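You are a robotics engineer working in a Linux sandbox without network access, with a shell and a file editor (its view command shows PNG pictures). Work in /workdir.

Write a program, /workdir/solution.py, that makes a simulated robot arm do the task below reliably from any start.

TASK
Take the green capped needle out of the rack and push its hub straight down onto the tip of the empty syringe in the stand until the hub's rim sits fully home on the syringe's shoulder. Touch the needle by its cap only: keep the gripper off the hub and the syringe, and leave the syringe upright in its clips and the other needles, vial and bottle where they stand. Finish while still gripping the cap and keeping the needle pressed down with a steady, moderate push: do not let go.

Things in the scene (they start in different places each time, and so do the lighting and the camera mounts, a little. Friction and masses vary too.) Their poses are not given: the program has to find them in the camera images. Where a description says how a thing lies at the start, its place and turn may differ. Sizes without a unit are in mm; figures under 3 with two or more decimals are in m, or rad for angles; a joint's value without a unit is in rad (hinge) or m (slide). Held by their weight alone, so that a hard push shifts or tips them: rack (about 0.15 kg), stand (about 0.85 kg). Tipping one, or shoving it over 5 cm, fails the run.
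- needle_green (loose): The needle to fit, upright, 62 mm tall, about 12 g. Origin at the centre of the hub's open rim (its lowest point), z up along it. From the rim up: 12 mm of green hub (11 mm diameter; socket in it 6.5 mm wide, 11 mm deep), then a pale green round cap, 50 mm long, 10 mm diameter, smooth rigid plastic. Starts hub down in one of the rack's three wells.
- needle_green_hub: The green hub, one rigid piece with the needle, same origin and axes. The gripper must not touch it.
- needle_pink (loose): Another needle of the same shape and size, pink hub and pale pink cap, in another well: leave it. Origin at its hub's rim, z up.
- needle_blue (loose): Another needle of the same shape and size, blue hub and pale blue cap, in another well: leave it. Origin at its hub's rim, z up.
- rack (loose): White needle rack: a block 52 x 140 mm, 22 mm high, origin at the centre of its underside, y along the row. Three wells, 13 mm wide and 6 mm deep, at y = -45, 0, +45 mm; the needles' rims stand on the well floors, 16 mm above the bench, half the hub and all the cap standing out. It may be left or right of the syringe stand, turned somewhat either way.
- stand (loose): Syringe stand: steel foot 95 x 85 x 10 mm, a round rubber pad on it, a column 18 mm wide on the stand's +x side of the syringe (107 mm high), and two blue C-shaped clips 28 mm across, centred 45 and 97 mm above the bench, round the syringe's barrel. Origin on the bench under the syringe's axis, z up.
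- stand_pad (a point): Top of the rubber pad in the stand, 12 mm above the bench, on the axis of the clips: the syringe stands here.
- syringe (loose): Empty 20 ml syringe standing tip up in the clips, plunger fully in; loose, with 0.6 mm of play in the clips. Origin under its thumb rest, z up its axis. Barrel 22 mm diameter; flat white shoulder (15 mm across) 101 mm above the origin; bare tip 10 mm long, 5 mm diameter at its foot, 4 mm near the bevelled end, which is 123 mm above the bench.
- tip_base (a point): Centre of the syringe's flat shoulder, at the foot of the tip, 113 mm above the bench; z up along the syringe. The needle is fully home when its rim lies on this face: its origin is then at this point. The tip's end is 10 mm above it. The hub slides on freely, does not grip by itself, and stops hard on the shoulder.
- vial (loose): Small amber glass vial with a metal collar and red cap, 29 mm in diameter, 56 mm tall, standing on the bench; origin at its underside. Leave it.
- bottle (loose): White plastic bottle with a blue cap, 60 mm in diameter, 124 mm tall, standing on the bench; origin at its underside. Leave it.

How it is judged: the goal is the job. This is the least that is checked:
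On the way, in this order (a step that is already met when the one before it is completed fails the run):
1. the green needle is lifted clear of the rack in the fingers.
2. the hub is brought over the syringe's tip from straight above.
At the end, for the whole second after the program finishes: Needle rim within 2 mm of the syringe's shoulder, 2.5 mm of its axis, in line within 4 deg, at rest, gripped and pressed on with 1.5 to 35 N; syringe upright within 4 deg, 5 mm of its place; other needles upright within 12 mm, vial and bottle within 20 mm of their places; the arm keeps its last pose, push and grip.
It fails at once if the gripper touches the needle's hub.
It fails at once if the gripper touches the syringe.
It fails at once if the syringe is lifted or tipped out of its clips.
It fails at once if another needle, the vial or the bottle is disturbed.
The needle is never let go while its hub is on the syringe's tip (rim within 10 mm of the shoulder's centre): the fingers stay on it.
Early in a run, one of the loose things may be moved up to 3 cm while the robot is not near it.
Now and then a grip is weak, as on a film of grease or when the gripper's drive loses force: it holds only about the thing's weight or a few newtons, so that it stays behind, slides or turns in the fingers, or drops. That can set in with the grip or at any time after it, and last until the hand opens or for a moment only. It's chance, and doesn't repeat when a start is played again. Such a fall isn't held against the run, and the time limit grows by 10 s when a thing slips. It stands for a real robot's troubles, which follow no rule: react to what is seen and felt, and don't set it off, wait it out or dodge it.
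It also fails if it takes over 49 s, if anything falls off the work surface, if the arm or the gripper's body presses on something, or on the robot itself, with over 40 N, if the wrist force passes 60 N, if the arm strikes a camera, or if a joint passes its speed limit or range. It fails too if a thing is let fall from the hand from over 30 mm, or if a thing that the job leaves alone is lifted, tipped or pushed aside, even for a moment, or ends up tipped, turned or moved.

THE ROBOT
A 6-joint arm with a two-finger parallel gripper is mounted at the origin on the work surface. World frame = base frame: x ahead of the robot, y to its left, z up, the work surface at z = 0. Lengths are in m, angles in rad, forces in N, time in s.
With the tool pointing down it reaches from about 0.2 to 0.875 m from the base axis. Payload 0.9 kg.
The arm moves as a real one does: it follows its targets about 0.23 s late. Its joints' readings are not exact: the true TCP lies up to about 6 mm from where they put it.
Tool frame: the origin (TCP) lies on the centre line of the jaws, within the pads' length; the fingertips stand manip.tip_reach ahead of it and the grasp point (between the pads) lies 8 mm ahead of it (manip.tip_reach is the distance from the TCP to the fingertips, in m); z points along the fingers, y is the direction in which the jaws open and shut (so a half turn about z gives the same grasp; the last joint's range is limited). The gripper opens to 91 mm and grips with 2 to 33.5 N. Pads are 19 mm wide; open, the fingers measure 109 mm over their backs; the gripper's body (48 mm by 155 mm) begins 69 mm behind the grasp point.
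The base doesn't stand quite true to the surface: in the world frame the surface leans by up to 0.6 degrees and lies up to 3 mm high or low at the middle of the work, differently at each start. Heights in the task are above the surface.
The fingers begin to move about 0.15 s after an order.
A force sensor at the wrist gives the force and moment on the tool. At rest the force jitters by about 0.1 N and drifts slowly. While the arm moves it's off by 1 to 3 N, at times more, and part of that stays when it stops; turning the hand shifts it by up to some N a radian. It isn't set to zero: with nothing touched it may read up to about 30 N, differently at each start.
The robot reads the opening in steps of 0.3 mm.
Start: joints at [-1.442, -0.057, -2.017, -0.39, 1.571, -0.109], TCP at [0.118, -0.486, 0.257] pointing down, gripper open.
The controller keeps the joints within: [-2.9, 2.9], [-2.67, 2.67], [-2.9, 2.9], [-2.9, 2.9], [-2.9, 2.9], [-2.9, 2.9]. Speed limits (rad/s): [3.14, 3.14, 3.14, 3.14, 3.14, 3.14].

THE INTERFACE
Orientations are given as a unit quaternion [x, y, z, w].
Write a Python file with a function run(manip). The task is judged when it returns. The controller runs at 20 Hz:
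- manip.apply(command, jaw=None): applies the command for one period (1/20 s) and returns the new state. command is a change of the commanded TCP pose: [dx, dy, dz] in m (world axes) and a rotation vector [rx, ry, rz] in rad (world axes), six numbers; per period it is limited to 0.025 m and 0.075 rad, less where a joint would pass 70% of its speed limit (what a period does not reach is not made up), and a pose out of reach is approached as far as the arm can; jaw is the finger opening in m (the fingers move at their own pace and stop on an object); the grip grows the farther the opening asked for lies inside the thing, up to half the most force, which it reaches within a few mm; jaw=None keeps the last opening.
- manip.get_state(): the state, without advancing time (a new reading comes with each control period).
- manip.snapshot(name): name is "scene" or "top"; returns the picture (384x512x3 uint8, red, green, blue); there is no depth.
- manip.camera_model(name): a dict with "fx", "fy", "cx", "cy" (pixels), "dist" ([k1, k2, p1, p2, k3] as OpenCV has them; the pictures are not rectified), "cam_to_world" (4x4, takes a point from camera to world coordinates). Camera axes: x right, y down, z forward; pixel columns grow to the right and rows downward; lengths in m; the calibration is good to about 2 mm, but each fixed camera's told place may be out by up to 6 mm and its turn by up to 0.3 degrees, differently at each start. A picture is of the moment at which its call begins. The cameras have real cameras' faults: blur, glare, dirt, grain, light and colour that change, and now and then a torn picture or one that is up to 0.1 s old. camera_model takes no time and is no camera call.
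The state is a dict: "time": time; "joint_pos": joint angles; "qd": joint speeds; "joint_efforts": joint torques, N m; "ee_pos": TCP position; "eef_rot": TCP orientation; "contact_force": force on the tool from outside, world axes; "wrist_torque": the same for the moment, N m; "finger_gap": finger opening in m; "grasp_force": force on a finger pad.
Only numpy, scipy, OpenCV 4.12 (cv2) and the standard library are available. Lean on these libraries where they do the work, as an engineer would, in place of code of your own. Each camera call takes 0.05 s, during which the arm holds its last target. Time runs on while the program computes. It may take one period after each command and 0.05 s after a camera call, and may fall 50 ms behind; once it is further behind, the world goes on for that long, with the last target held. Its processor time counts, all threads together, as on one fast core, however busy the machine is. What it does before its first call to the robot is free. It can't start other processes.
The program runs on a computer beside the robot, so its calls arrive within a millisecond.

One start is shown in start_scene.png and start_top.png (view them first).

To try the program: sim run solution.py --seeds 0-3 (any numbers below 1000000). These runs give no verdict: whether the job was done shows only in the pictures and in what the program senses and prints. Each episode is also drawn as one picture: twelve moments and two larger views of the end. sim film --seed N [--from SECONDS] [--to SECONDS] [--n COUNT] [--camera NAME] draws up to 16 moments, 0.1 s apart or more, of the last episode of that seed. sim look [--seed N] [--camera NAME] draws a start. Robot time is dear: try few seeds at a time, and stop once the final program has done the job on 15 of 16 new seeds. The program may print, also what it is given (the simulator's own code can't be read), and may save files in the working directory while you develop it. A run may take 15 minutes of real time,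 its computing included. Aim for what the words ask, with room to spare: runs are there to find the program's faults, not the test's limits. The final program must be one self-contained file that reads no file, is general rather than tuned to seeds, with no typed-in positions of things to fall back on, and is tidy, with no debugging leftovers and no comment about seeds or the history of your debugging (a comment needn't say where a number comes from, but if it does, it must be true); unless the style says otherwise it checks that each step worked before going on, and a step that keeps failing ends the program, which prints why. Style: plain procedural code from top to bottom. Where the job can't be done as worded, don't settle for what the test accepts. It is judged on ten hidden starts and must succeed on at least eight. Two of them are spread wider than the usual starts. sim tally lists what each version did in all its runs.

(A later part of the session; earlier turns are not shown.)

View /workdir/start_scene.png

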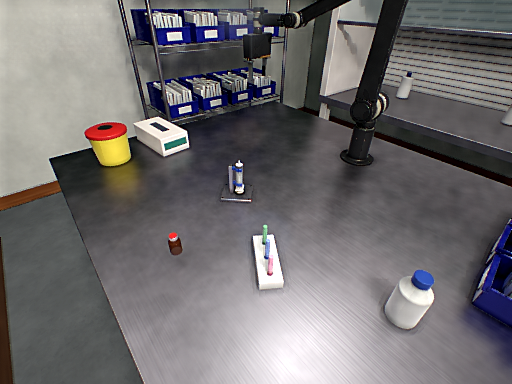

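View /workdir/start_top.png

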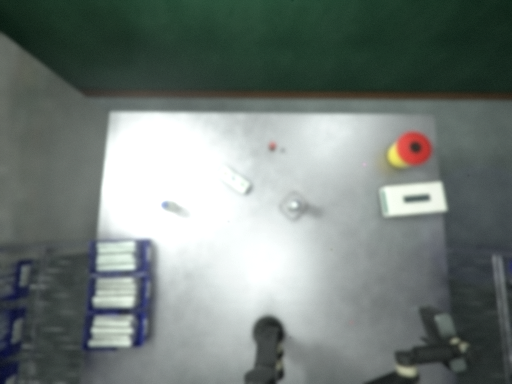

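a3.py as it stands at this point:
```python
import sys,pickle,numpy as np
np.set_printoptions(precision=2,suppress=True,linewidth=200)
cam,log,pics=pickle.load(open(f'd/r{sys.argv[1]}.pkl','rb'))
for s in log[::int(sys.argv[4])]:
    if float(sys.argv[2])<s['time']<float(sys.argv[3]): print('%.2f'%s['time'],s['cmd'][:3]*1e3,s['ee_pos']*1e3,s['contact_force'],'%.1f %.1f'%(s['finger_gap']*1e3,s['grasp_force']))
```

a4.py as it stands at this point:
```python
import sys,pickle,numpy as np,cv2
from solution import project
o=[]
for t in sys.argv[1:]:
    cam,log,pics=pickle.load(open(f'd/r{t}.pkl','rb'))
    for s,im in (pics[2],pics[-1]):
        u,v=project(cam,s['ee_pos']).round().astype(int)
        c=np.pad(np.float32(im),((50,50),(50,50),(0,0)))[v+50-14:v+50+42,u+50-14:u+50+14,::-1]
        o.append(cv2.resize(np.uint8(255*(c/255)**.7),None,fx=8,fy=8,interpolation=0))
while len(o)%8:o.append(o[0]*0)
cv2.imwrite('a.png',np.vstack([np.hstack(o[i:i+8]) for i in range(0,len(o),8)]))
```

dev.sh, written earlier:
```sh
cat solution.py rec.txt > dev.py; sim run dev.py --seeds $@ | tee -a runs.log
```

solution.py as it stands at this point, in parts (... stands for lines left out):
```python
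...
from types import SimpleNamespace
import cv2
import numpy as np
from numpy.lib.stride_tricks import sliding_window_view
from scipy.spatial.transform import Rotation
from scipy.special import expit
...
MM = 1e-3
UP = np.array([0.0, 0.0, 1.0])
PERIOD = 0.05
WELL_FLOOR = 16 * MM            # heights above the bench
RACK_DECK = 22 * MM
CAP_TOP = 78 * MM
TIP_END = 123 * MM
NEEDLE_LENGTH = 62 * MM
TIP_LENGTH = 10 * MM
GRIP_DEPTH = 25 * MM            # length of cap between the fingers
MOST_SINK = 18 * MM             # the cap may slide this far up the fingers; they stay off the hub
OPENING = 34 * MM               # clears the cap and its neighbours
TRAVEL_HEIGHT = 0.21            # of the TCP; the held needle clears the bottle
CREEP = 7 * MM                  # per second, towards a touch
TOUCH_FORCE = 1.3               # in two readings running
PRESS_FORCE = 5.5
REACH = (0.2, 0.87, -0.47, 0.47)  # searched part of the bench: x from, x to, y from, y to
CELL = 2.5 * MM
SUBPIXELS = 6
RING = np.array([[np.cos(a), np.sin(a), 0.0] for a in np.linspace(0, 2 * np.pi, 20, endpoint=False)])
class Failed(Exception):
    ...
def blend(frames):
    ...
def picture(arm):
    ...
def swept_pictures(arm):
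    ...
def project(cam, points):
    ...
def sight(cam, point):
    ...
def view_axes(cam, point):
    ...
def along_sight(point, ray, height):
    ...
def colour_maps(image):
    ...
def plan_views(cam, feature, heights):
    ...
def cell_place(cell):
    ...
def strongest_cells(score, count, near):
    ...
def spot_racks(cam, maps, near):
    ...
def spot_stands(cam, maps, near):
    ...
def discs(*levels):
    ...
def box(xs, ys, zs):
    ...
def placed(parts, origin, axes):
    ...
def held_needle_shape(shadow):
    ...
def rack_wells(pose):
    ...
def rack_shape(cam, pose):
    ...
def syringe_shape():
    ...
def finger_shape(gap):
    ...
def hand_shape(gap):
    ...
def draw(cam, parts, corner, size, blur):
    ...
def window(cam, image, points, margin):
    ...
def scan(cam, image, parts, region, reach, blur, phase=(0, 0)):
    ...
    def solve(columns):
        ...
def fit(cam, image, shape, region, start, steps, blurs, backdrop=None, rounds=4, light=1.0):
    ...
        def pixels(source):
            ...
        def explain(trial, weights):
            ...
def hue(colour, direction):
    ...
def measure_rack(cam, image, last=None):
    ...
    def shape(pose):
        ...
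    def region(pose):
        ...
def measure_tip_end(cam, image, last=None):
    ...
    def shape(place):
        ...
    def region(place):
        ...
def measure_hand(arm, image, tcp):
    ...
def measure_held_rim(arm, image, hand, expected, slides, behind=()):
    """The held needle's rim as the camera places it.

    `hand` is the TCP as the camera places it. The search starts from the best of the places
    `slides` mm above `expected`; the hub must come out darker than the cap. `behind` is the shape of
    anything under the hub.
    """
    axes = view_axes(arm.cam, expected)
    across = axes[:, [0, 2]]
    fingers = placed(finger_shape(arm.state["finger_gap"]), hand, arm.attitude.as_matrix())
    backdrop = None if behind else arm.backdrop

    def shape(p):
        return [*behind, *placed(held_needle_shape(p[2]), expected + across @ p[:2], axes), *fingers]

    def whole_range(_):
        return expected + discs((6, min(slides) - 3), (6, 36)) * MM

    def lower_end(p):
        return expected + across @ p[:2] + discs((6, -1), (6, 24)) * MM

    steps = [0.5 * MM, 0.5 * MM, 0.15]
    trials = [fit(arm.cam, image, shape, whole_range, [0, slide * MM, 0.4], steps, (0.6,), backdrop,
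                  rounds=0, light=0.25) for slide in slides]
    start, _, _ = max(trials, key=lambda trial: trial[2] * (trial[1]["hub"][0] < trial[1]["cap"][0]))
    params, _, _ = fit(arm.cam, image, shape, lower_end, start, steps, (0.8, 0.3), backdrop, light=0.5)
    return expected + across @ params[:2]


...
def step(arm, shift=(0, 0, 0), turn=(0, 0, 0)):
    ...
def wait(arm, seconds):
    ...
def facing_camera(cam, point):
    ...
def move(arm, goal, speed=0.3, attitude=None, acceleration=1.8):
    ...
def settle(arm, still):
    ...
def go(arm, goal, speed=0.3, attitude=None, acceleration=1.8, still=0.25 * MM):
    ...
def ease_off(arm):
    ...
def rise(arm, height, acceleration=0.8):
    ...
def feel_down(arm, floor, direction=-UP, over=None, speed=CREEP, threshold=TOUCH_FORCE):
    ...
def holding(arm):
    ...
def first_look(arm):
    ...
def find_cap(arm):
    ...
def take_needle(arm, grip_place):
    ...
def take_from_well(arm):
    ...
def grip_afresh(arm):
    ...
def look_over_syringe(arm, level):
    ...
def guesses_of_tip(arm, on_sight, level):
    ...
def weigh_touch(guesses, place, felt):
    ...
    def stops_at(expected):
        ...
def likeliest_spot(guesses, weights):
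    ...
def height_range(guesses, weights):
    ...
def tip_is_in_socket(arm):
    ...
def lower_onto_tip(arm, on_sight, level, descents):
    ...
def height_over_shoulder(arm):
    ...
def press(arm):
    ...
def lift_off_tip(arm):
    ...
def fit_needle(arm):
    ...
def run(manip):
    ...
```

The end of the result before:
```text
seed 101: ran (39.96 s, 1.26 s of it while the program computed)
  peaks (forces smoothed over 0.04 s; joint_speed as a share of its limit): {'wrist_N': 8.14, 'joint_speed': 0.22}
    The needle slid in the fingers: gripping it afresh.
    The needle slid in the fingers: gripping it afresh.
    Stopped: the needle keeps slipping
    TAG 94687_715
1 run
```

```bash
cd /workdir; python3 a3.py 94687_715 5 40 5; cat t12.py; python3 - <<'E'
import pickle,numpy as np,cv2
from solution import project
cam,log,pics=pickle.load(open('d/r94687_715.pkl','rb'))
o=[]
for s,im in pics:
    print(s['time'],s['ee_pos'])
    u,v=project(cam,s['ee_pos']).round().astype(int)
    c=np.pad(np.float32(im),((80,80),(80,80),(0,0)))[v+80-20:v+80+70,u+80-20:u+80+20,::-1]
    if c.shape[:2]==(90,40): o.append(cv2.resize(np.uint8(255*(c/255)**.7),None,fx=7,fy=7,interpolation=0))
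cv2.imwrite('a.png',np.hstack(o))
E
```

View /workdir/a.png

```text
5.42 [-0.36  0.24 -0.5 ] [565.24 -98.84 137.48] [  7.45 -19.01  -3.18] 0.3 0.0
6.01 [ 1.94  2.68 -5.55] [566.24 -96.38 132.36] [  6.26 -19.48  -2.6 ] 0.3 0.0
6.26 [0. 0. 0.] [572.16 -86.65 113.1 ] [  6.77 -17.37  -3.27] 0.3 0.0
6.51 [0. 0. 0.] [573.99 -83.84 108.18] [  7.05 -19.11  -3.33] 0.3 0.0
6.76 [0. 0. 0.] [573.84 -85.75 107.69] [  7.54 -18.87  -2.92] 0.3 0.0
7.01 [-0.24 -0.37 -0.28] [574.19 -85.06 107.64] [  7.2 -18.6  -3.1] 0.3 0.0
7.26 [-0.24 -0.37 -0.28] [573.53 -86.41 106.7 ] [  7.32 -18.77  -3.02] 0.3 0.0
7.51 [-0.24 -0.37 -0.28] [571.92 -88.82 104.99] [  7.16 -18.76  -3.7 ] 0.3 0.0
7.76 [-0.24 -0.37 -0.28] [570.67 -90.44 103.51] [  7.3  -18.9   -3.35] 0.3 0.0
8.01 [-0.24 -0.37 -0.28] [569.48 -92.17 102.1 ] [  7.13 -18.5   -2.94] 0.3 0.0
8.26 [-0.24 -0.37 -0.28] [568.29 -94.   100.69] [  7.48 -18.82  -3.27] 0.3 0.0
8.51 [-0.24 -0.37 -0.28] [567.09 -95.85  99.29] [  7.13 -18.82  -3.11] 0.3 0.0
8.76 [-0.24 -0.37 -0.28] [566.47 -97.59  98.56] [  7.31 -18.81  -1.44] 0.3 0.8
9.01 [0.   0.   1.44] [566.11 -97.82  98.45] [  7.19 -18.61   0.4 ] 0.3 1.6
9.26 [0. 0. 0.] [563.44 -99.8  100.27] [  7.13 -18.97  -3.3 ] 0.3 0.0
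9.51 [0.44 0.68 0.  ] [ 563.29 -100.66  101.88] [  7.27 -18.4   -3.44] 0.3 0.0
9.76 [0. 0. 0.] [565.65 -98.25 103.61] [  7.43 -18.84  -3.08] 30.1 0.0
10.01 [ 0.    0.   -4.44] [566.83 -97.35 102.24] [  7.08 -19.08  -3.15] 34.1 0.0
10.26 [ 0.    0.   -0.84] [566.91 -97.18  85.93] [  8.09 -18.61  -3.76] 34.1 0.0
10.51 [0. 0. 0.] [566.37 -97.03  75.02] [  7.27 -18.91  -3.29] 34.1 0.0
10.76 [0. 0. 0.] [566.43 -97.04  73.7 ] [  7.33 -18.79  -3.44] 34.1 0.0
11.01 [0. 0. 0.] [566.37 -97.02  73.48] [  7.42 -18.83  -3.31] 13.9 0.0
11.26 [0. 0. 0.] [566.36 -97.02  73.44] [  7.16 -18.81  -3.11] 9.6 16.7
11.51 [0.   0.   1.71] [566.36 -97.02  73.44] [  7.25 -18.77  -3.19] 9.6 16.7
11.76 [0.  0.  5.9] [564.87 -96.61  77.29] [  6.67 -19.    -3.19] 9.6 16.7
12.01 [0.   0.   7.76] [566.03 -96.91 102.73] [  6.76 -18.25  -2.9 ] 9.6 16.7
12.26 [0.  0.  7.3] [566.44 -97.02 138.56] [  6.7  -19.44  -3.13] 9.6 16.7
12.51 [0.  0.  4.5] [566.55 -97.05 175.16] [  7.43 -19.3   -3.49] 9.6 16.7
12.76 [0.   0.   0.26] [566.5  -97.04 201.11] [  7.24 -17.79  -3.08] 9.6 16.7
13.01 [0.71 1.1  0.  ] [566.24 -96.97 208.93] [  7.1  -18.67  -3.25] 9.6 16.7
13.26 [5.85 9.74 0.  ] [570.75 -90.44 211.49] [  6.3  -18.83  -3.2 ] 9.6 16.7
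13.51 [ 7.15 14.01  0.  ] [593.68 -53.06 211.28] [  5.4  -21.92  -2.07] 9.6 16.7
13.76 [ 5.62 13.94  0.  ] [627.21   9.6  211.43] [  7.98 -18.34  -3.62] 9.6 16.7
14.01 [2.99 9.61 0.  ] [656.78  78.9  211.41] [  5.65 -19.67  -5.89] 9.6 16.7
14.26 [0.29 1.08 0.  ] [674.13 135.05 211.23] [  6.19 -17.12  -1.93] 9.6 16.7
14.51 [0. 0. 0.] [680.14 152.9  210.65] [  6.77 -18.28  -3.61] 9.6 16.7
14.76 [0. 0. 0.] [681.32 153.64 210.46] [  6.39 -18.87  -3.21] 9.6 16.7
15.16 [-0.22  0.18 -0.33] [681.33 154.33 210.17] [  6.83 -18.59  -3.1 ] 9.6 16.7
15.83 [0.   0.   1.18] [679.33 156.17 207.18] [  6.64 -18.69  -3.05] 9.6 16.7
16.08 [0. 0. 0.] [678.74 156.09 207.02] [  6.64 -18.83  -2.99] 9.6 16.7
16.33 [-1.52 -4.69  0.  ] [678.84 156.12 208.94] [  6.77 -18.28  -3.34] 9.6 16.7
16.58 [ -4.37 -11.23   0.  ] [673.63 142.71 210.6 ] [  5.95 -17.14  -2.88] 9.6 16.7
16.83 [ -6.82 -13.99   0.  ] [656.32  93.47 210.43] [  7.82 -17.47  -4.39] 9.6 16.7
17.08 [ -7.62 -12.89   0.  ] [626.55  27.36 210.72] [  6.97 -17.09  -2.52] 9.6 16.7
17.33 [-5.28 -7.88  0.  ] [590.02 -40.33 210.81] [  7.44 -19.9   -2.84] 9.6 16.7
17.58 [ 0.   -0.   -1.18] [560.68 -85.07 210.69] [  7.49 -18.8   -3.73] 9.6 16.7
17.83 [ 0.   -0.   -8.91] [551.93 -96.55 204.5 ] [  8.77 -18.64  -2.68] 9.6 16.7
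18.08 [ 0.   -0.   -8.91] [551.04 -97.33 169.66] [  8.22 -19.19  -3.93] 9.6 16.7
18.33 [ 0.   -0.   -1.18] [550.55 -97.3  126.74] [  7.73 -18.25  -2.91] 9.6 16.7
18.58 [0. 0. 0.] [550.36 -97.26 107.75] [  7.49 -19.34  -3.11] 9.6 16.7
18.83 [0. 0. 0.] [550.49 -97.37 105.07] [  6.72 -18.97  -3.05] 9.6 16.7
19.08 [-0.  -0.  -0.7] [550.41 -97.37 104.54] [  7.01 -19.07  -3.18] 9.6 16.7
19.33 [ 0.  -0.  -0.7] [550.34 -97.35 102.38] [  7.31 -18.82  -3.52] 9.6 16.7
19.58 [ 0.01 -0.   -0.7 ] [550.32 -97.35  99.02] [  7.32 -18.84  -3.26] 9.6 16.7
19.83 [ 0.  -0.  -0.7] [550.36 -97.36  95.54] [  7.22 -18.77  -3.22] 9.6 16.7
20.08 [ 0.  -0.  -0.7] [550.39 -97.37  92.05] [  7.44 -19.1   -3.47] 9.6 16.7
20.33 [-0.  -0.  -0.7] [550.4  -97.36  88.56] [  6.79 -18.59  -3.49] 9.6 16.7
20.58 [-0.  -0.  -0.7] [550.4  -97.36  85.05] [  7.17 -17.94  -3.53] 9.6 16.7
20.83 [-0.  -0.  -0.7] [550.39 -97.36  81.56] [  7.13 -18.99  -3.21] 9.6 16.7
21.08 [-0.03  0.01 -0.7 ] [551.06 -97.48  79.08] [  5.85 -18.79   1.32] 9.6 16.7
21.33 [0. 0. 0.] [550.25 -97.26  77.77] [  6.94 -19.12  -3.  ] 11.6 0.0
21.58 [-0.01  0.05  0.  ] [549.73 -97.29  78.22] [  6.89 -19.07  -3.33] 11.9 0.0
21.83 [0. 0. 0.] [549.83 -97.32  79.1 ] [  7.03 -18.76  -3.22] 28.1 0.0
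22.08 [0. 0. 0.] [549.85 -97.32  79.23] [  6.85 -18.88  -3.11] 34.1 0.0
22.33 [0. 0. 0.] [550.09 -97.39  79.44] [  6.93 -18.94  -3.28] 24.8 0.0
22.58 [0. 0. 0.] [550.29 -97.44  79.61] [  7.05 -18.76  -3.29] 9.6 16.8
22.83 [0. 0. 0.] [550.32 -97.45  79.63] [  7.02 -18.74  -3.18] 9.6 16.7
23.08 [0.   0.   4.31] [550.16 -97.41  80.5 ] [  6.94 -19.13  -3.7 ] 9.6 16.7
23.33 [0.   0.   6.98] [550.33 -97.46  96.82] [  7.19 -20.19  -4.03] 9.6 16.7
23.58 [0.   0.   7.42] [550.73 -97.57 127.89] [  7.58 -19.54  -2.98] 9.6 16.7
23.83 [0.   0.   5.64] [550.89 -97.61 163.84] [  5.64 -19.17  -3.8 ] 9.6 16.7
24.08 [0.   0.   1.63] [550.81 -97.59 194.03] [  5.7  -19.39  -3.25] 9.6 16.7
24.33 [0. 0. 0.] [550.4  -97.48 207.67] [  7.02 -19.04  -2.92] 9.6 16.7
24.58 [4.34 6.33 0.  ] [551.03 -96.16 210.3 ] [  6.26 -19.54  -3.41] 9.6 16.7
24.83 [ 7.43 12.06  0.  ] [566.72 -73.96 211.25] [  6.58 -18.82  -3.81] 9.6 16.7
25.08 [ 7.18 13.92  0.  ] [599.33 -22.8  211.33] [  6.04 -17.75  -1.01] 9.6 16.7
25.33 [ 4.96 11.95  0.  ] [635.01  43.07 211.42] [  5.97 -20.01  -4.7 ] 9.6 16.7
25.58 [2.13 6.23 0.  ] [661.86 107.58 211.3 ] [  8.47 -18.39  -2.84] 9.6 16.7
25.83 [0. 0. 0.] [675.62 145.7  210.9 ] [  5.93 -17.61  -3.27] 9.6 16.7
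26.08 [0. 0. 0.] [679.08 152.47 210.51] [  6.69 -19.06  -3.61] 9.6 16.7
26.33 [-0.22  0.18 -0.33] [679.8  151.34 210.29] [  6.53 -19.08  -3.86] 9.6 16.7
26.83 [-0.22  0.18 -0.33] [678.59 154.11 208.78] [  6.59 -18.74  -3.25] 9.6 16.7
27.40 [0. 0. 0.] [677.6  154.88 207.19] [  7.02 -18.83  -3.03] 9.6 16.7
27.65 [0. 0. 0.] [676.9  154.79 207.58] [  6.79 -19.08  -3.51] 9.6 16.7
27.90 [-2.63 -7.72  0.  ] [676.48 154.41 210.57] [  7.08 -18.87  -2.53] 9.6 16.7
28.15 [ -5.37 -12.73   0.  ] [666.72 124.73 210.35] [  6.61 -19.1   -4.28] 9.6 16.7
28.40 [ -7.33 -13.94   0.  ] [644.53  67.36 210.55] [  6.55 -18.9   -1.92] 9.6 16.7
28.65 [ -7.03 -11.3    0.  ] [611.46  -1.38 210.78] [  9.49 -18.58  -3.81] 9.6 16.7
28.90 [-3.25 -4.74  0.  ] [576.12 -61.91 210.77] [  8.   -19.37  -3.85] 9.6 16.7
29.15 [-0.   0.  -5.2] [554.94 -92.82 210.22] [  7.87 -18.72  -2.71] 9.6 16.7
29.40 [ 0.    0.   -9.84] [551.31 -97.07 193.62] [  6.98 -18.05  -3.24] 9.6 16.7
29.65 [ 0.   -0.   -6.75] [550.93 -97.38 151.53] [  8.09 -18.47  -3.49] 9.6 16.7
29.90 [0. 0. 0.] [550.21 -97.22 115.26] [  7.11 -18.42  -3.09] 9.6 16.7
30.15 [0. 0. 0.] [550.49 -97.33 106.07] [  7.23 -18.89  -3.26] 9.6 16.7
30.40 [0. 0. 0.] [550.45 -97.37 104.77] [  7.03 -18.83  -3.33] 9.6 16.7
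30.65 [-0.   0.  -0.7] [550.41 -97.37 104.03] [  6.83 -18.68  -2.84] 9.6 16.7
30.90 [ 0.01 -0.   -0.7 ] [550.31 -97.35 101.07] [  7.43 -19.35  -2.9 ] 9.6 16.7
31.15 [ 0.01 -0.   -0.7 ] [550.33 -97.36  97.63] [  7.6  -18.7   -3.43] 9.6 16.7
31.40 [ 0.  -0.  -0.7] [550.37 -97.37  94.15] [  7.12 -18.67  -3.74] 9.6 16.7
31.65 [-0.  -0.  -0.7] [550.4  -97.36  90.65] [  7.18 -19.21  -3.29] 9.6 16.7
31.90 [-0.  -0.  -0.7] [550.4  -97.37  87.16] [  7.1  -19.05  -3.47] 9.6 16.7
32.15 [-0.  -0.  -0.7] [550.39 -97.36  83.65] [  7.28 -18.93  -3.1 ] 9.6 16.7
32.40 [-0.  -0.  -0.7] [550.39 -97.36  80.15] [  6.75 -19.18  -3.31] 9.6 16.7
32.65 [0. 0. 0.] [551.83 -97.53  79.33] [  5.15 -18.48   4.53] 9.6 16.8
32.90 [0. 0. 0.] [549.81 -97.29  77.78] [  6.96 -18.85  -3.28] 11.9 0.0
33.15 [0. 0. 0.] [549.76 -97.27  78.97] [  7.33 -18.77  -3.25] 11.9 0.0
33.40 [0. 0. 0.] [549.83 -97.29  79.5 ] [  7.17 -18.48  -3.07] 33.4 0.0
33.65 [0. 0. 0.] [549.97 -97.33  79.61] [  7.12 -18.59  -3.36] 34.1 0.0
33.90 [0. 0. 0.] [550.33 -97.43  79.91] [  7.15 -18.87  -3.33] 13.9 0.0
34.15 [0. 0. 0.] [550.39 -97.45  79.86] [  7.08 -18.78  -2.94] 9.6 16.7
34.40 [0.   0.   1.63] [550.56 -97.49  79.84] [  6.93 -18.82  -2.48] 9.6 16.7
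34.65 [0.   0.   5.64] [549.79 -97.28  83.81] [  7.25 -18.51  -3.32] 9.6 16.7
34.90 [0.   0.   7.42] [550.46 -97.47 107.79] [  6.73 -18.55  -2.84] 9.6 16.7
35.15 [0.   0.   6.98] [550.77 -97.56 142.04] [  6.21 -18.03  -3.15] 9.6 16.7
35.40 [0.   0.   4.31] [550.86 -97.58 177.04] [  7.97 -18.71  -3.07] 9.6 16.7
35.65 [0.   0.   0.26] [550.67 -97.53 201.71] [  7.82 -18.53  -3.56] 9.6 16.7
35.90 [0.71 1.01 0.  ] [550.27 -97.41 209.05] [  6.95 -18.64  -3.6 ] 9.6 16.7
36.15 [6.02 9.09 0.  ] [554.79 -91.4  211.45] [  7.82 -19.67  -3.67] 9.6 16.7
36.40 [ 7.65 13.26  0.  ] [578.37 -56.47 211.23] [  3.48 -19.9   -3.09] 9.6 16.7
36.65 [ 6.43 13.58  0.  ] [613.95   2.65 211.39] [  7.92 -19.22  -2.51] 9.6 16.7
36.90 [ 3.84 10.11  0.  ] [647.18  69.4  211.4 ] [  7.52 -18.95  -1.55] 9.6 16.7
37.15 [0.95 2.89 0.  ] [668.77 127.22 211.22] [  7.03 -19.91  -2.89] 9.6 16.7
37.40 [0. 0. 0.] [677.56 150.41 210.66] [  6.32 -18.47  -3.38] 9.6 16.7
37.65 [-0.45  0.36 -0.66] [679.28 152.42 210.47] [  6.83 -18.82  -3.74] 9.6 16.7
38.00 [-0.22  0.18 -0.33] [679.7  152.04 210.47] [  6.82 -18.5   -3.13] 9.6 16.7
from t5 import *
import sys
from scipy.spatial.transform import Rotation
cam,log,pics=load(sys.argv[1])
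s,im=pics[-2]
arm=NS(cam=cam,state=s,seen_offset=np.zeros(3),backdrop=pics[0][1],attitude=Rotation.from_quat(s['eef_rot']))
tip=S['measure_tip_end'](cam,np.float32(s['still']));off=S['measure_hand'](arm,im,s['ee_pos']);h=s['ee_pos']+off
rim=S['measure_held_rim'](arm,im,h,h-[0,0,.056],range(-20,19,2));ax=S['view_axes'](cam,tip);ray=S['sight'](cam,tip)
print('ray',ray,'seat',(rim-h+[0,0,.056])@ax*1e3)
e=pics[-1][0]['ee_pos'];print('final vs aim',(e-S['along_sight'](tip-rim+s['ee_pos'],ray,e[2]+.01))@ax*1e3)
0.25 [ 0.11883747 -0.48426985  0.25573502]
5.475 [ 0.56630355 -0.09952086  0.13893938]
15.5083 [0.68102356 0.15409624 0.20966326]
26.9833 [0.67928798 0.15281146 0.20966288]
38.45 [0.67910808 0.1527174  0.20966335]
```

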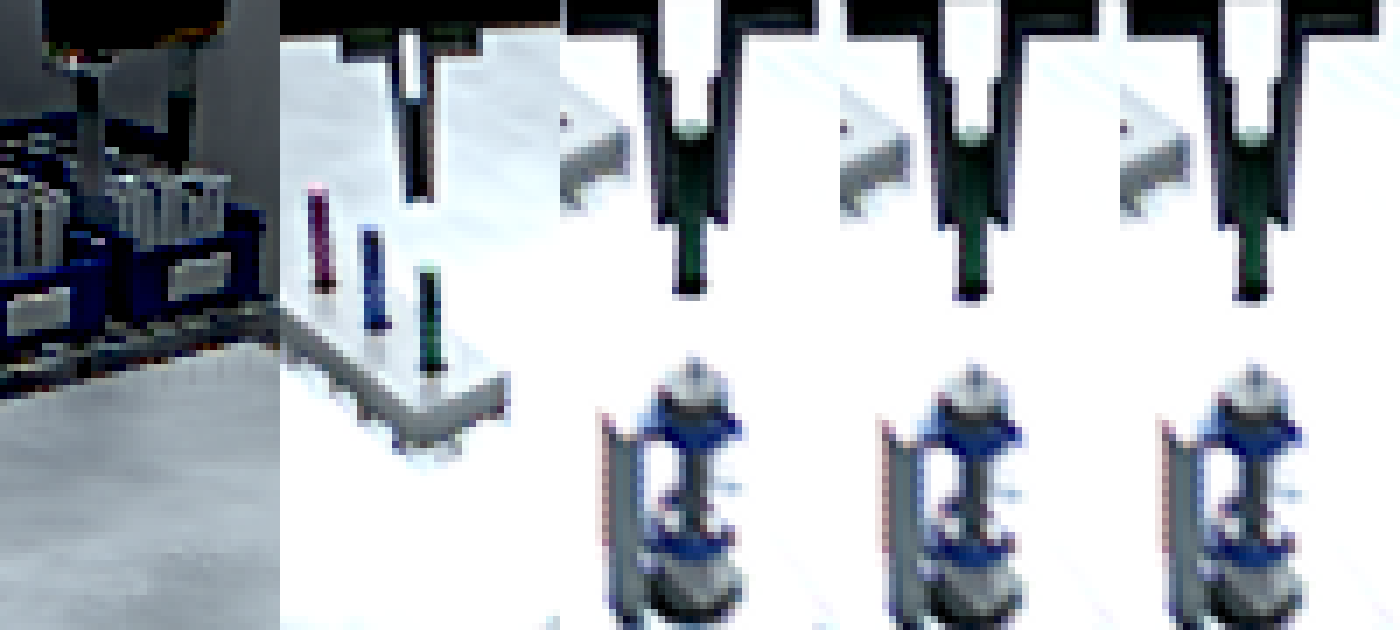

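```bash
cd /workdir; cat t5.py; ls -t d/r*.pkl | head -60; cat > t22.py <<'E'
from t5 import *
import sys
from scipy.spatial.transform import Rotation
cam,log,pics=load(sys.argv[1])
s,im=pics[2]
arm=NS(cam=cam,state=s,seen_offset=np.zeros(3),backdrop=pics[0][1],attitude=Rotation.from_quat(s['eef_rot']))
off=S['measure_hand'](arm,im,s['ee_pos']);h=s['ee_pos']+off
f=S['fit']
def fit(*a,**k):
    r=f(*a,**k); print(r[0]*[1e3,1e3,1],'%.3f'%r[2],r[1]['hub'],r[1]['cap']); return r
S['fit']=fit
rim=S['measure_held_rim'](arm,im,h,h-[0,0,.056],range(-20,19,2))
E
python3 t22.py 94687_715
```

```text
import pickle,re,numpy as np,cv2,builtins
from types import SimpleNamespace as NS
src=open('solution.py').read()
src=src.replace("    plain = (seen","    dbg=np.zeros((2,)+mask.shape+(3,)); dbg[0][mask]=seen; dbg[1][mask]=seen-misfit; DBG.append(dbg)\n    plain = (seen")
DBG=[]
S={'DBG':DBG};exec(src,S)
np.set_printoptions(precision=2,suppress=True,linewidth=200)
tags=re.findall(r'TAG (\S+)',open('runs.log').read())
def load(t):
    cam,log,pics=pickle.load(open(f'd/r{t}.pkl','rb'));return cam,log,[(s,np.float32(i)) for s,i in pics]
def tile(dbgs,fn,z=5,n=4):
    H=max(d.shape[1] for d in dbgs);W=max(d.shape[2] for d in dbgs)
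    T=[np.hstack([np.pad(x,((0,H-x.shape[0]),(0,W-x.shape[1]),(0,0))) for x in d]) for d in dbgs]
    while len(T)%n:T.append(T[0]*0)
    im=np.vstack([np.hstack(T[i:i+n]) for i in range(0,len(T),n)])
    cv2.imwrite(fn,cv2.resize(np.uint8(255*(im.clip(0,255)/255)**.6)[:,:,::-1],None,fx=z,fy=z,interpolation=0))
if __name__=='__main__':
  for t in tags[:10]:
    cam,log,pics=load(t)
    for s,im in pics[1:3]:
        S['measure_hand'](NS(cam=cam,state=s,seen_offset=np.zeros(3),backdrop=pics[0][1]),im)
  tile(DBG,'a.png',3,4)
d/r94687_715.pkl
d/r95003_554.pkl
d/r95003_0.pkl
d/r92139_562.pkl
d/r93673_901.pkl
d/r94756_278.pkl
d/r92335_441.pkl
d/r91306_376.pkl
d/r92704_372.pkl
d/r92579_577.pkl
d/r93953_541.pkl
d/r92677_540.pkl
d/r91224_544.pkl
d/r95537_504.pkl
d/r93129_436.pkl
d/r91224_473.pkl
d/r92579_476.pkl
d/r92677_490.pkl
d/r93873_505.pkl
d/r93367_449.pkl
d/r93953_259.pkl
d/r92044_474.pkl
d/r92724_455.pkl
[  0.  -20.    0.4] 0.543 [255.59 255.37 256.65] [123.68 134.53 139.29]
[  0.  -18.    0.4] 0.627 [256.53 256.35 256.63] [113.48 124.57 129.61]
[  0.  -16.    0.4] 0.694 [260.12 259.77 259.56] [101.29 112.79 118.2 ]
[  0.  -14.    0.4] 0.761 [262.38 261.96 261.62] [ 86.95  99.   104.78]
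[  0.  -12.    0.4] 0.828 [260.18 259.97 260.02] [73.08 85.6  91.62]
[  0.  -10.    0.4] 0.884 [254.48 254.48 255.57] [59.51 72.52 78.48]
[ 0.  -8.   0.4] 0.893 [240.61 240.81 243.57] [50.09 63.64 69.16]
[ 0.  -6.   0.4] 0.861 [215.05 215.5  220.32] [45.82 59.97 64.83]
[ 0.  -4.   0.4] 0.814 [179.35 179.94 186.76] [45.98 60.92 65.14]
[ 0.  -2.   0.4] 0.802 [146.13 146.55 154.81] [46.48 62.37 66.16]
[0.  0.  0.4] 0.828 [114.23 115.08 124.41] [46.38 63.02 66.4 ]
[0.  2.  0.4] 0.873 [84.29 86.32 95.89] [46.35 63.21 66.38]
[0.  4.  0.4] 0.885 [66.25 70.   78.99] [44.99 61.58 64.55]
[0.  6.  0.4] 0.843 [61.21 66.7  74.78] [42.17 58.47 61.09]
[0.  8.  0.4] 0.750 [62.77 70.31 77.62] [39.37 55.24 57.52]
[ 0.  10.   0.4] 0.651 [65.17 74.94 81.81] [35.7  51.16 52.95]
[ 0.  12.   0.4] 0.562 [68.18 79.62 86.14] [31.67 46.77 48.07]
[ 0.  14.   0.4] 0.485 [72.26 84.66 91.26] [25.42 40.24 40.8 ]
[ 0.  16.   0.4] 0.431 [70.08 83.06 89.5 ] [20.32 34.67 34.63]
[ 0.  18.   0.4] 0.380 [66.87 80.21 86.33] [15.21 28.91 28.28]
[ -0.34 -15.09   2.48] 0.842 [253.14 253.1  253.1 ] [243.3  244.16 245.95]
```

```bash
cd /workdir; python3 - <<'E'
s=open('solution.py').read()
s=s.replace('''    `slides` mm above `expected`; the hub must come out darker than the cap. `behind` is the shape of
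    anything under the hub.
''','''    `slides` mm above `expected` at which the hub comes out dark, and so is not just the bench beyond.
    `behind` is the shape of anything under the hub.
''')
s=s.replace('''    steps = [0.5 * MM, 0.5 * MM, 0.15]
''','''    def merit(trial):
        _, colours, share = trial
        return share * (colours["hub"][0] < max(colours["cap"][0], (colours["cap"][0] + bench) / 2))

    bench = cv2.getRectSubPix(arm.backdrop, (9, 9), project(arm.cam, expected))[..., 0].mean()
    steps = [0.5 * MM, 0.5 * MM, 0.15]
''')
s=s.replace('''max(trials, key=lambda trial: trial[2] * (trial[1]["hub"][0] < trial[1]["cap"][0]))''','max(trials, key=merit)')
open('solution.py','w').write(s)
E
cat > t23.py <<'E'
from t5 import *
import glob,os
from scipy.spatial.transform import Rotation
for fn in sorted(glob.glob('d/r*.pkl'),key=os.path.getmtime):
  t=fn[3:-4];cam,log,pics=load(t)
  for s,im in pics[2:]:
    if s['finger_gap']<.006 or s['ee_pos'][2]<.195: continue
    arm=NS(cam=cam,state=s,seen_offset=np.zeros(3),backdrop=pics[0][1],attitude=Rotation.from_quat(s['eef_rot']))
    off=S['measure_hand'](arm,im,s['ee_pos'])
    if off is None: print(t,'nohand');continue
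    h=s['ee_pos']+off
    rim=S['measure_held_rim'](arm,im,h,h-[0,0,.056],range(-20,19,2))
    u,v=S['project'](cam,rim).astype(int)
    print(t,'%.1f'%s['time'],(rim-h+[0,0,.056])@S['view_axes'](cam,h)*1e3,pics[0][1][v,u])
E
python3 t23.py
```

```text
92724_455 14.7 [0.27 0.   0.86] [81.69 86.   83.31]
92044_474 13.8 [ 1.31 -0.   -0.07] [79.69 75.31 86.31]
93953_259 14.1 [ 0.81 -0.   -0.14] [39.66 36.66 47.34]
93367_449 14.9 [-0.15  0.   -0.7 ] [124.69 118.   118.69]
93873_505 14.5 [0.64 0.   2.02] [122.   129.38 114.  ]
92677_490 15.6 [-0.06 -0.    6.46] [125.69 121.69 129.62]
92579_476 13.7 [ 0.24 -0.    2.24] [78.   59.66 65.69]
91224_473 14.3 [-0.33 -0.    0.27] [61.34 56.66 56.66]
93129_436 14.0 [0.56 0.   0.45] [126.69 119.   106.31]
95537_504 15.1 [ 0.32 -0.    1.05] [247.62 251.38 255.  ]
91224_544 17.7 [-0.36 -0.    0.22] [64.   58.34 59.  ]
92677_540 18.5 [-0.9  -0.    4.07] [121. 105. 112.]
93953_541 17.0 [0.27 0.   1.06] [38.66 35.66 46.34]
92579_577 16.7 [-0.08  0.    1.47] [68.31 55.34 57.66]
92704_372 14.8 [ 1.71 -0.   -0.19] [20.67 22.67 29.33]
91306_376 15.5 [-0.19  0.    0.62] [47.66 43.   38.66]
92335_441 15.4 [-0.68  0.    0.69] [56.   58.66 53.66]
93673_901 15.5 [-0.12 -0.   -0.4 ] [138.   129.62 123.  ]
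93673_901 38.7 [-0.01 -0.    0.18] [131.62 128.38 118.69]
92139_562 20.0 [-0.35 -0.    0.84] [39.34 40.34 37.66]
95003_0 nohand
95003_0 nohand
95003_554 15.2 [ 0.05 -0.    1.46] [61.66 59.   62.66]
94687_715 15.5 [-0.61  0.    4.13] [255. 255. 255.]
94687_715 27.0 [-0.63 -0.    3.37] [255. 255. 255.]
94687_715 38.5 [-0.69 -0.    2.98] [255. 255. 255.]
```

```bash
cd /workdir; sh dev.sh 101
```

```text
seed 101: ran (33.31 s, 0.81 s of it while the program computed)
  peaks (forces smoothed over 0.04 s; joint_speed as a share of its limit): {'wrist_N': 7.3, 'joint_speed': 0.22}
    Descent ended +0.3 mm from the tip's expected end: a miss.
    Descent ended -9.4 mm from the tip's expected end: a miss.
    Descent ended -9.3 mm from the tip's expected end: on the shoulder.
    The needle is home: 6.9 N down, 2.1 N sideways.
    TAG 94687_600
1 run
```

```bash
cd /workdir; python3 a3.py 94687_600 17 34 2; python3 a4.py 94687_600 95003_554
```

View /workdir/a.png

```text
17.04 [ 0.01 -0.   -0.35] [681.88 157.25 184.75] [  6.75 -18.46  -3.21] 9.6 16.7
17.14 [ 0.01 -0.   -0.35] [681.89 157.25 184.05] [  6.71 -18.67  -2.86] 9.6 16.7
17.24 [ 0.01 -0.   -0.35] [681.9  157.25 183.36] [  6.83 -18.32  -3.15] 9.6 16.7
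17.34 [ 0.   -0.   -0.35] [681.91 157.26 182.66] [  6.78 -18.7   -3.07] 9.6 16.7
17.44 [ 0.   -0.01 -0.35] [681.92 157.26 181.97] [  6.57 -18.5   -3.21] 9.6 16.7
17.54 [ 0.   -0.01 -0.35] [681.93 157.26 181.27] [  6.85 -18.71  -3.15] 9.6 16.7
17.64 [-0.01 -0.01 -0.35] [682.16 157.3  181.03] [  6.59 -18.51  -2.23] 9.6 16.7
17.74 [-0.04 -0.01 -0.35] [682.39 157.33 180.87] [  6.36 -18.55  -1.02] 9.6 16.7
17.84 [0.  0.  0.7] [682.53 157.35 180.71] [  6.82 -18.59  -0.53] 9.6 16.7
17.94 [0.   0.   1.53] [682.34 157.33 180.62] [  6.38 -18.73  -0.01] 9.6 16.7
18.04 [0. 0. 0.] [681.53 157.2  180.64] [  7.26 -18.98  -1.06] 9.6 16.7
18.14 [0. 0. 0.] [680.81 157.11 181.12] [  6.88 -18.51  -2.97] 9.6 16.7
18.24 [0. 0. 0.] [680.64 157.07 181.9 ] [  6.53 -18.34  -3.  ] 9.6 16.7
18.34 [0. 0. 0.] [681.07 157.13 183.42] [  6.72 -18.71  -2.8 ] 9.6 16.7
18.44 [0.7  0.98 0.  ] [681.4  157.18 184.56] [  6.73 -18.57  -3.16] 9.6 16.7
18.54 [ 0.    0.   -0.86] [681.79 157.24 185.29] [  6.81 -19.41  -3.58] 9.6 16.7
18.64 [ 0.    0.   -0.86] [682.61 157.72 186.57] [  6.69 -19.26  -3.25] 9.6 16.7
18.74 [0. 0. 0.] [682.92 158.25 186.14] [  6.62 -19.06  -2.84] 9.6 16.7
18.84 [0. 0. 0.] [683.24 158.62 184.94] [  6.4  -18.92  -3.06] 9.6 16.7
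18.94 [0. 0. 0.] [683.43 158.84 184.12] [  6.83 -19.07  -3.23] 9.6 16.7
19.04 [0. 0. 0.] [683.52 158.98 183.64] [  7.06 -18.96  -3.24] 9.6 16.7
19.14 [0. 0. 0.] [683.55 159.06 183.38] [  6.67 -18.98  -3.54] 9.6 16.7
19.24 [-0.03 -0.   -0.35] [683.57 159.11 183.23] [  6.85 -18.84  -3.51] 9.6 16.7
19.34 [-0.03 -0.01 -0.35] [683.63 159.14 183.15] [  6.73 -18.98  -3.59] 9.6 16.7
19.44 [-0.04 -0.01 -0.35] [683.74 159.16 182.95] [  6.71 -18.95  -3.12] 9.6 16.7
19.54 [-0.04 -0.01 -0.35] [683.54 159.13 182.18] [  6.65 -18.98  -3.09] 9.6 16.7
19.64 [-0.01 -0.01 -0.35] [683.32 159.1  181.29] [  6.42 -18.19  -3.66] 9.6 16.7
19.74 [ 0.01 -0.   -0.35] [683.15 159.08 180.48] [  6.65 -18.64  -3.36] 9.6 16.7
19.84 [ 0.03 -0.   -0.35] [683.07 159.06 179.73] [  6.78 -18.56  -3.2 ] 9.6 16.7
19.94 [ 0.03 -0.   -0.35] [683.05 159.06 179.01] [  6.9  -18.6   -3.31] 9.6 16.7
20.04 [ 0.03 -0.   -0.35] [683.07 159.06 178.29] [  7.12 -18.75  -3.14] 9.6 16.7
20.14 [ 0.03 -0.   -0.35] [683.11 159.07 177.58] [  6.98 -18.24  -2.87] 9.6 16.7
20.24 [ 0.02 -0.   -0.35] [683.16 159.07 176.87] [  6.47 -18.49  -3.13] 9.6 16.7
20.34 [ 0.02 -0.   -0.35] [683.21 159.08 176.16] [  6.71 -18.55  -3.23] 9.6 16.7
20.44 [ 0.01 -0.   -0.35] [683.25 159.09 175.46] [  6.73 -18.54  -3.26] 9.6 16.7
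20.54 [ 0.01 -0.01 -0.35] [683.29 159.09 174.76] [  6.83 -18.17  -3.52] 9.6 16.7
20.64 [ 0.   -0.01 -0.35] [683.31 159.1  174.06] [  6.66 -18.33  -2.93] 9.6 16.7
20.74 [ 0.   -0.01 -0.35] [683.33 159.11 173.36] [  6.83 -18.47  -3.09] 9.6 16.7
20.84 [-0.   -0.01 -0.35] [683.34 159.1  172.66] [  6.77 -18.53  -3.21] 9.6 16.7
20.94 [-0.   -0.01 -0.35] [683.35 159.11 171.97] [  6.8  -19.09  -3.15] 9.6 16.7
21.04 [-0.   -0.01 -0.35] [683.36 159.11 171.28] [  6.46 -19.01  -2.6 ] 9.6 16.7
21.14 [-0.02 -0.02 -0.35] [683.67 159.23 171.25] [  6.51 -18.78  -2.23] 9.6 16.7
21.24 [-0.06 -0.03 -0.35] [683.95 159.34 171.21] [  6.64 -18.59  -0.95] 9.6 16.7
21.34 [0.31 0.29 0.6 ] [684.1  159.41 171.17] [  6.32 -18.81   0.22] 9.6 16.7
21.44 [0. 0. 0.] [683.9  159.4  171.09] [  6.73 -18.73   1.32] 9.6 16.7
21.54 [0. 0. 0.] [683.62 159.33 171.08] [  6.22 -18.63   1.23] 9.6 16.7
21.64 [0. 0. 0.] [683.48 159.24 171.12] [  6.96 -18.82   0.3 ] 9.6 16.7
21.74 [0. 0. 0.] [683.39 159.2  171.16] [  6.95 -18.57  -0.47] 9.6 16.7
21.84 [0. 0. 0.] [683.29 159.14 171.2 ] [  6.79 -18.48  -1.09] 9.6 16.7
21.94 [-0.19  0.15  0.  ] [683.21 159.11 171.24] [  6.99 -18.76  -1.8 ] 9.6 16.7
22.04 [-0.19  0.15  0.  ] [683.15 159.02 171.32] [  6.56 -18.84  -2.65] 9.6 16.7
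22.14 [-0.19  0.15  0.  ] [683.16 158.9  171.61] [  6.63 -18.74  -3.18] 9.6 16.7
22.24 [-0.19  0.15  0.  ] [683.15 159.08 172.31] [  6.61 -18.63  -3.67] 9.6 16.7
22.34 [-0.19  0.15  0.  ] [683.06 159.66 173.03] [  6.97 -18.87  -3.12] 9.6 16.7
22.44 [-0.19  0.15  0.  ] [682.67 160.18 173.22] [  6.69 -18.79  -3.21] 9.6 16.7
22.54 [-0.19  0.15  0.  ] [682.18 160.64 173.17] [  7.01 -18.64  -3.  ] 9.6 16.7
22.64 [-0.19  0.15  0.  ] [681.72 161.04 173.13] [  7.01 -18.79  -3.12] 9.6 16.7
22.74 [-0.19  0.15  0.  ] [681.29 161.4  173.11] [  6.84 -18.87  -2.93] 9.6 16.7
22.84 [-0.19  0.15  0.  ] [680.89 161.73 173.1 ] [  6.84 -18.84  -3.04] 9.6 16.7
22.94 [-0.19  0.15  0.  ] [680.5  162.05 173.09] [  6.74 -19.03  -3.05] 9.6 16.7
23.04 [-0.19  0.15  0.  ] [680.11 162.35 173.08] [  6.81 -18.64  -3.31] 9.6 16.7
23.14 [-0.19  0.15  0.  ] [679.73 162.65 173.08] [  6.77 -19.05  -3.46] 9.6 16.7
23.24 [-0.19  0.15  0.  ] [679.34 162.96 173.07] [  6.61 -18.98  -3.55] 9.6 16.7
23.34 [-0.19  0.15  0.  ] [678.96 163.26 173.08] [  6.9  -18.97  -3.65] 9.6 16.7
23.44 [-0.19  0.15  0.  ] [678.57 163.56 173.08] [  6.73 -18.8   -3.23] 9.6 16.7
23.54 [-0.19  0.15  0.  ] [678.19 163.86 173.08] [  6.67 -18.68  -3.23] 9.6 16.7
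23.64 [-0.19  0.15  0.  ] [677.8  164.17 173.07] [  6.98 -18.88  -3.46] 9.6 16.7
23.74 [0.   0.   0.67] [677.42 164.47 173.08] [  6.64 -18.68  -2.94] 9.6 16.7
23.84 [-0.   -0.    2.22] [677.1  164.75 173.23] [  6.3  -18.99  -3.47] 9.6 16.7
23.94 [0.   0.   2.88] [676.79 164.86 174.21] [  6.68 -18.71  -3.48] 9.6 16.7
24.04 [0.   0.   0.89] [675.84 164.78 176.17] [  6.42 -18.47  -3.94] 9.6 16.7
24.14 [0. 0. 0.] [676.2  164.87 180.58] [  6.62 -18.35  -2.9 ] 9.6 16.7
24.24 [0. 0. 0.] [676.56 164.94 183.63] [  6.53 -18.81  -2.41] 9.6 16.7
24.34 [ 0.79 -3.95  0.  ] [676.61 164.95 184.78] [  6.54 -19.09  -3.25] 9.6 16.7
24.44 [ 0.34 -1.8   0.  ] [676.62 164.75 185.2 ] [  6.8  -18.55  -3.45] 9.6 16.7
24.54 [-0.    0.   -1.59] [677.09 162.9  185.47] [  6.09 -19.65  -3.63] 9.6 16.7
24.64 [0. 0. 0.] [678.49 156.96 185.51] [  6.95 -18.76  -3.22] 9.6 16.7
24.74 [0. 0. 0.] [679.82 153.53 185.96] [  6.93 -18.63  -3.19] 9.6 16.7
24.84 [0. 0. 0.] [679.84 153.11 185.54] [  6.68 -18.37  -3.41] 9.6 16.7
24.94 [0. 0. 0.] [679.55 153.12 184.51] [  6.75 -18.51  -3.34] 9.6 16.7
25.04 [0. 0. 0.] [679.34 153.15 183.62] [  6.76 -18.82  -2.93] 9.6 16.7
25.14 [0. 0. 0.] [679.23 153.17 183.07] [  6.56 -18.69  -3.04] 9.6 16.7
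25.24 [0. 0. 0.] [679.17 153.19 182.75] [  6.69 -18.94  -3.22] 9.6 16.7
25.34 [-0.01  0.03 -0.35] [679.14 153.2  182.58] [  6.75 -18.89  -3.33] 9.6 16.7
25.44 [-0.    0.03 -0.35] [679.14 153.21 182.42] [  6.88 -19.    -3.21] 9.6 16.7
25.54 [-0.01  0.03 -0.35] [679.13 153.22 182.01] [  6.73 -18.71  -3.42] 9.6 16.7
25.64 [-0.    0.03 -0.35] [679.11 153.22 181.4 ] [  6.84 -18.96  -3.06] 9.6 16.7
25.74 [-0.    0.03 -0.35] [679.1  153.22 180.73] [  6.66 -18.75  -3.39] 9.6 16.7
25.84 [-0.    0.03 -0.35] [679.09 153.28 180.05] [  6.68 -18.6   -3.18] 9.6 16.7
25.94 [ 0.    0.01 -0.35] [679.07 153.45 179.37] [  6.85 -18.64  -3.3 ] 9.6 16.7
26.04 [ 0.01 -0.01 -0.35] [679.04 153.62 178.68] [  6.79 -18.75  -3.34] 9.6 16.7
26.14 [ 0.01 -0.03 -0.35] [679.02 153.73 177.98] [  6.84 -19.13  -3.3 ] 9.6 16.7
26.24 [ 0.01 -0.04 -0.35] [679.02 153.78 177.29] [  6.63 -19.1   -3.66] 9.6 16.7
26.34 [ 0.01 -0.04 -0.35] [679.02 153.78 176.59] [  6.63 -19.08  -3.7 ] 9.6 16.7
26.44 [ 0.01 -0.04 -0.35] [679.03 153.78 175.89] [  6.96 -18.58  -3.06] 9.6 16.7
26.54 [ 0.01 -0.04 -0.35] [679.03 153.78 175.19] [  7.3  -18.54  -3.1 ] 9.6 16.7
26.64 [ 0.01 -0.04 -0.35] [679.03 153.78 174.49] [  6.73 -18.75  -3.42] 9.6 16.7
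26.74 [ 0.01 -0.04 -0.35] [679.03 153.79 173.79] [  7.17 -18.82  -3.21] 9.6 16.7
26.84 [ 0.01 -0.04 -0.35] [679.03 153.79 173.09] [  6.58 -18.79  -3.21] 9.6 16.7
26.94 [ 0.01 -0.04 -0.35] [679.02 153.79 172.39] [  6.45 -18.74  -2.8 ] 9.6 16.7
27.04 [ 0.01 -0.04 -0.35] [679.02 153.79 171.69] [  6.97 -19.    -3.42] 9.6 16.7
27.14 [ 0.01 -0.04 -0.35] [679.21 153.76 171.31] [  6.51 -18.47  -2.64] 9.6 16.7
27.24 [-0.04 -0.03 -0.35] [679.56 153.63 171.28] [  6.69 -18.62  -1.31] 9.6 16.7
27.34 [0.18 0.35 0.6 ] [679.72 153.64 171.25] [  6.15 -18.85  -0.13] 9.6 16.7
27.44 [0. 0. 0.] [679.64 153.54 171.23] [  6.95 -18.56   0.62] 9.6 16.7
27.54 [0. 0. 0.] [679.36 153.45 171.19] [  6.68 -18.72   0.48] 9.6 16.7
27.64 [0. 0. 0.] [679.17 153.42 171.2 ] [  6.71 -18.81  -0.46] 9.6 16.7
27.74 [0. 0. 0.] [679.03 153.39 171.23] [  6.61 -18.96  -1.06] 9.6 16.7
27.84 [0. 0. 0.] [678.93 153.37 171.26] [  6.93 -18.96  -1.77] 9.6 16.7
27.94 [-0.19  0.15  0.  ] [678.84 153.35 171.3 ] [  6.97 -18.94  -2.55] 9.6 16.7
28.04 [-0.19  0.15  0.  ] [678.78 153.23 171.38] [  7.   -18.84  -3.65] 9.6 16.7
28.14 [-0.19  0.15  0.  ] [678.83 153.05 171.9 ] [  6.56 -19.26  -3.55] 9.6 16.7
28.24 [-0.19  0.15  0.  ] [678.79 153.4  172.61] [  6.85 -19.1   -3.22] 9.6 16.7
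28.34 [-0.19  0.15  0.  ] [678.8  153.98 173.36] [  7.1  -18.91  -3.19] 9.6 16.7
28.44 [-0.19  0.15  0.  ] [678.51 154.5  173.66] [  6.67 -18.81  -2.94] 9.6 16.7
28.54 [-0.19  0.15  0.  ] [678.04 154.73 173.56] [  6.95 -19.2   -3.51] 9.6 16.7
28.64 [-0.19  0.15  0.  ] [677.6  154.88 173.5 ] [  7.39 -19.73  -3.39] 9.6 16.7
28.74 [ 3.27 -2.58 -0.  ] [677.17 155.04 173.41] [  7.05 -20.21  -3.23] 9.6 16.7
28.84 [ 0.19 -0.15 -0.  ] [677.07 155.09 173.38] [  6.91 -20.01  -3.33] 9.6 16.7
28.94 [ 0.19 -0.15 -0.  ] [677.58 154.97 173.56] [  7.23 -19.56  -3.65] 9.6 16.7
29.04 [ 0.19 -0.15 -0.  ] [678.56 154.77 173.68] [  6.59 -18.75  -3.27] 9.6 16.7
29.14 [ 0.19 -0.15 -0.  ] [679.42 154.36 173.61] [  6.61 -18.83  -2.96] 9.6 16.7
29.24 [ 0.19 -0.15 -0.  ] [680.03 153.78 173.35] [  6.12 -19.25  -3.28] 9.6 16.7
29.34 [ 0.19 -0.15 -0.  ] [680.49 153.27 173.13] [  5.71 -19.01  -3.06] 9.6 16.7
29.44 [ 0.19 -0.15 -0.  ] [680.79 153.26 172.94] [  4.93 -18.91  -2.96] 9.6 16.7
29.54 [0. 0. 0.] [681.11 153.09 172.91] [  4.64 -19.    -2.93] 9.6 16.8
29.64 [0. 0. 0.] [681.08 153.17 172.92] [  5.19 -18.65  -3.11] 9.6 16.8
29.74 [0. 0. 0.] [680.86 153.18 172.62] [  5.67 -19.03  -3.24] 9.6 16.7
29.84 [0. 0. 0.] [680.54 153.05 172.58] [  6.57 -18.78  -3.8 ] 9.6 16.7
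29.94 [-0.   -0.   -0.35] [680.35 152.68 172.77] [  6.35 -18.71  -3.51] 9.6 16.7
30.04 [-0.   -0.   -0.35] [680.13 152.73 172.81] [  7.08 -18.76  -3.21] 9.6 16.7
30.14 [-0.   -0.   -0.35] [679.94 152.59 172.48] [  7.04 -18.59  -3.32] 9.6 16.7
30.24 [-0.   -0.   -0.35] [679.8  152.8  172.22] [  7.01 -18.77  -2.9 ] 9.6 16.7
30.34 [-0.   -0.   -0.35] [679.7  153.18 172.02] [  6.56 -18.5   -3.38] 9.6 16.7
30.44 [-0.   -0.   -0.35] [679.65 153.39 171.87] [  6.65 -18.63  -3.65] 9.6 16.7
30.54 [-0.   -0.   -0.35] [679.71 153.5  171.37] [  6.3  -18.95  -2.38] 9.6 16.7
30.64 [-0.   -0.   -0.35] [680.12 153.61 171.34] [  6.05 -18.73   0.05] 9.6 16.7
30.74 [-0.02  0.   -0.08] [680.45 153.69 171.27] [  5.17 -18.74   1.92] 9.6 16.7
30.84 [0. 0. 0.] [680.68 153.77 171.22] [  4.83 -18.96   3.28] 9.6 16.8
30.94 [0. 0. 0.] [680.78 153.82 171.22] [  4.39 -19.36   3.46] 9.6 16.8
31.04 [0. 0. 0.] [680.82 153.83 171.21] [  4.24 -19.22   3.49] 9.6 16.8
31.14 [0. 0. 0.] [680.83 153.83 171.22] [  4.35 -19.25   3.55] 9.6 16.8
31.24 [0. 0. 0.] [680.83 153.83 171.22] [  4.14 -19.08   3.6 ] 9.6 16.8
31.34 [0. 0. 0.] [680.83 153.83 171.21] [  4.26 -19.14   3.65] 9.6 16.8
31.44 [0. 0. 0.] [680.83 153.83 171.21] [  4.14 -19.23   3.65] 9.6 16.8
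31.54 [0. 0. 0.] [680.83 153.83 171.21] [  4.2  -19.19   3.63] 9.6 16.8
31.64 [0. 0. 0.] [680.83 153.83 171.22] [  4.12 -19.19   3.64] 9.6 16.8
```

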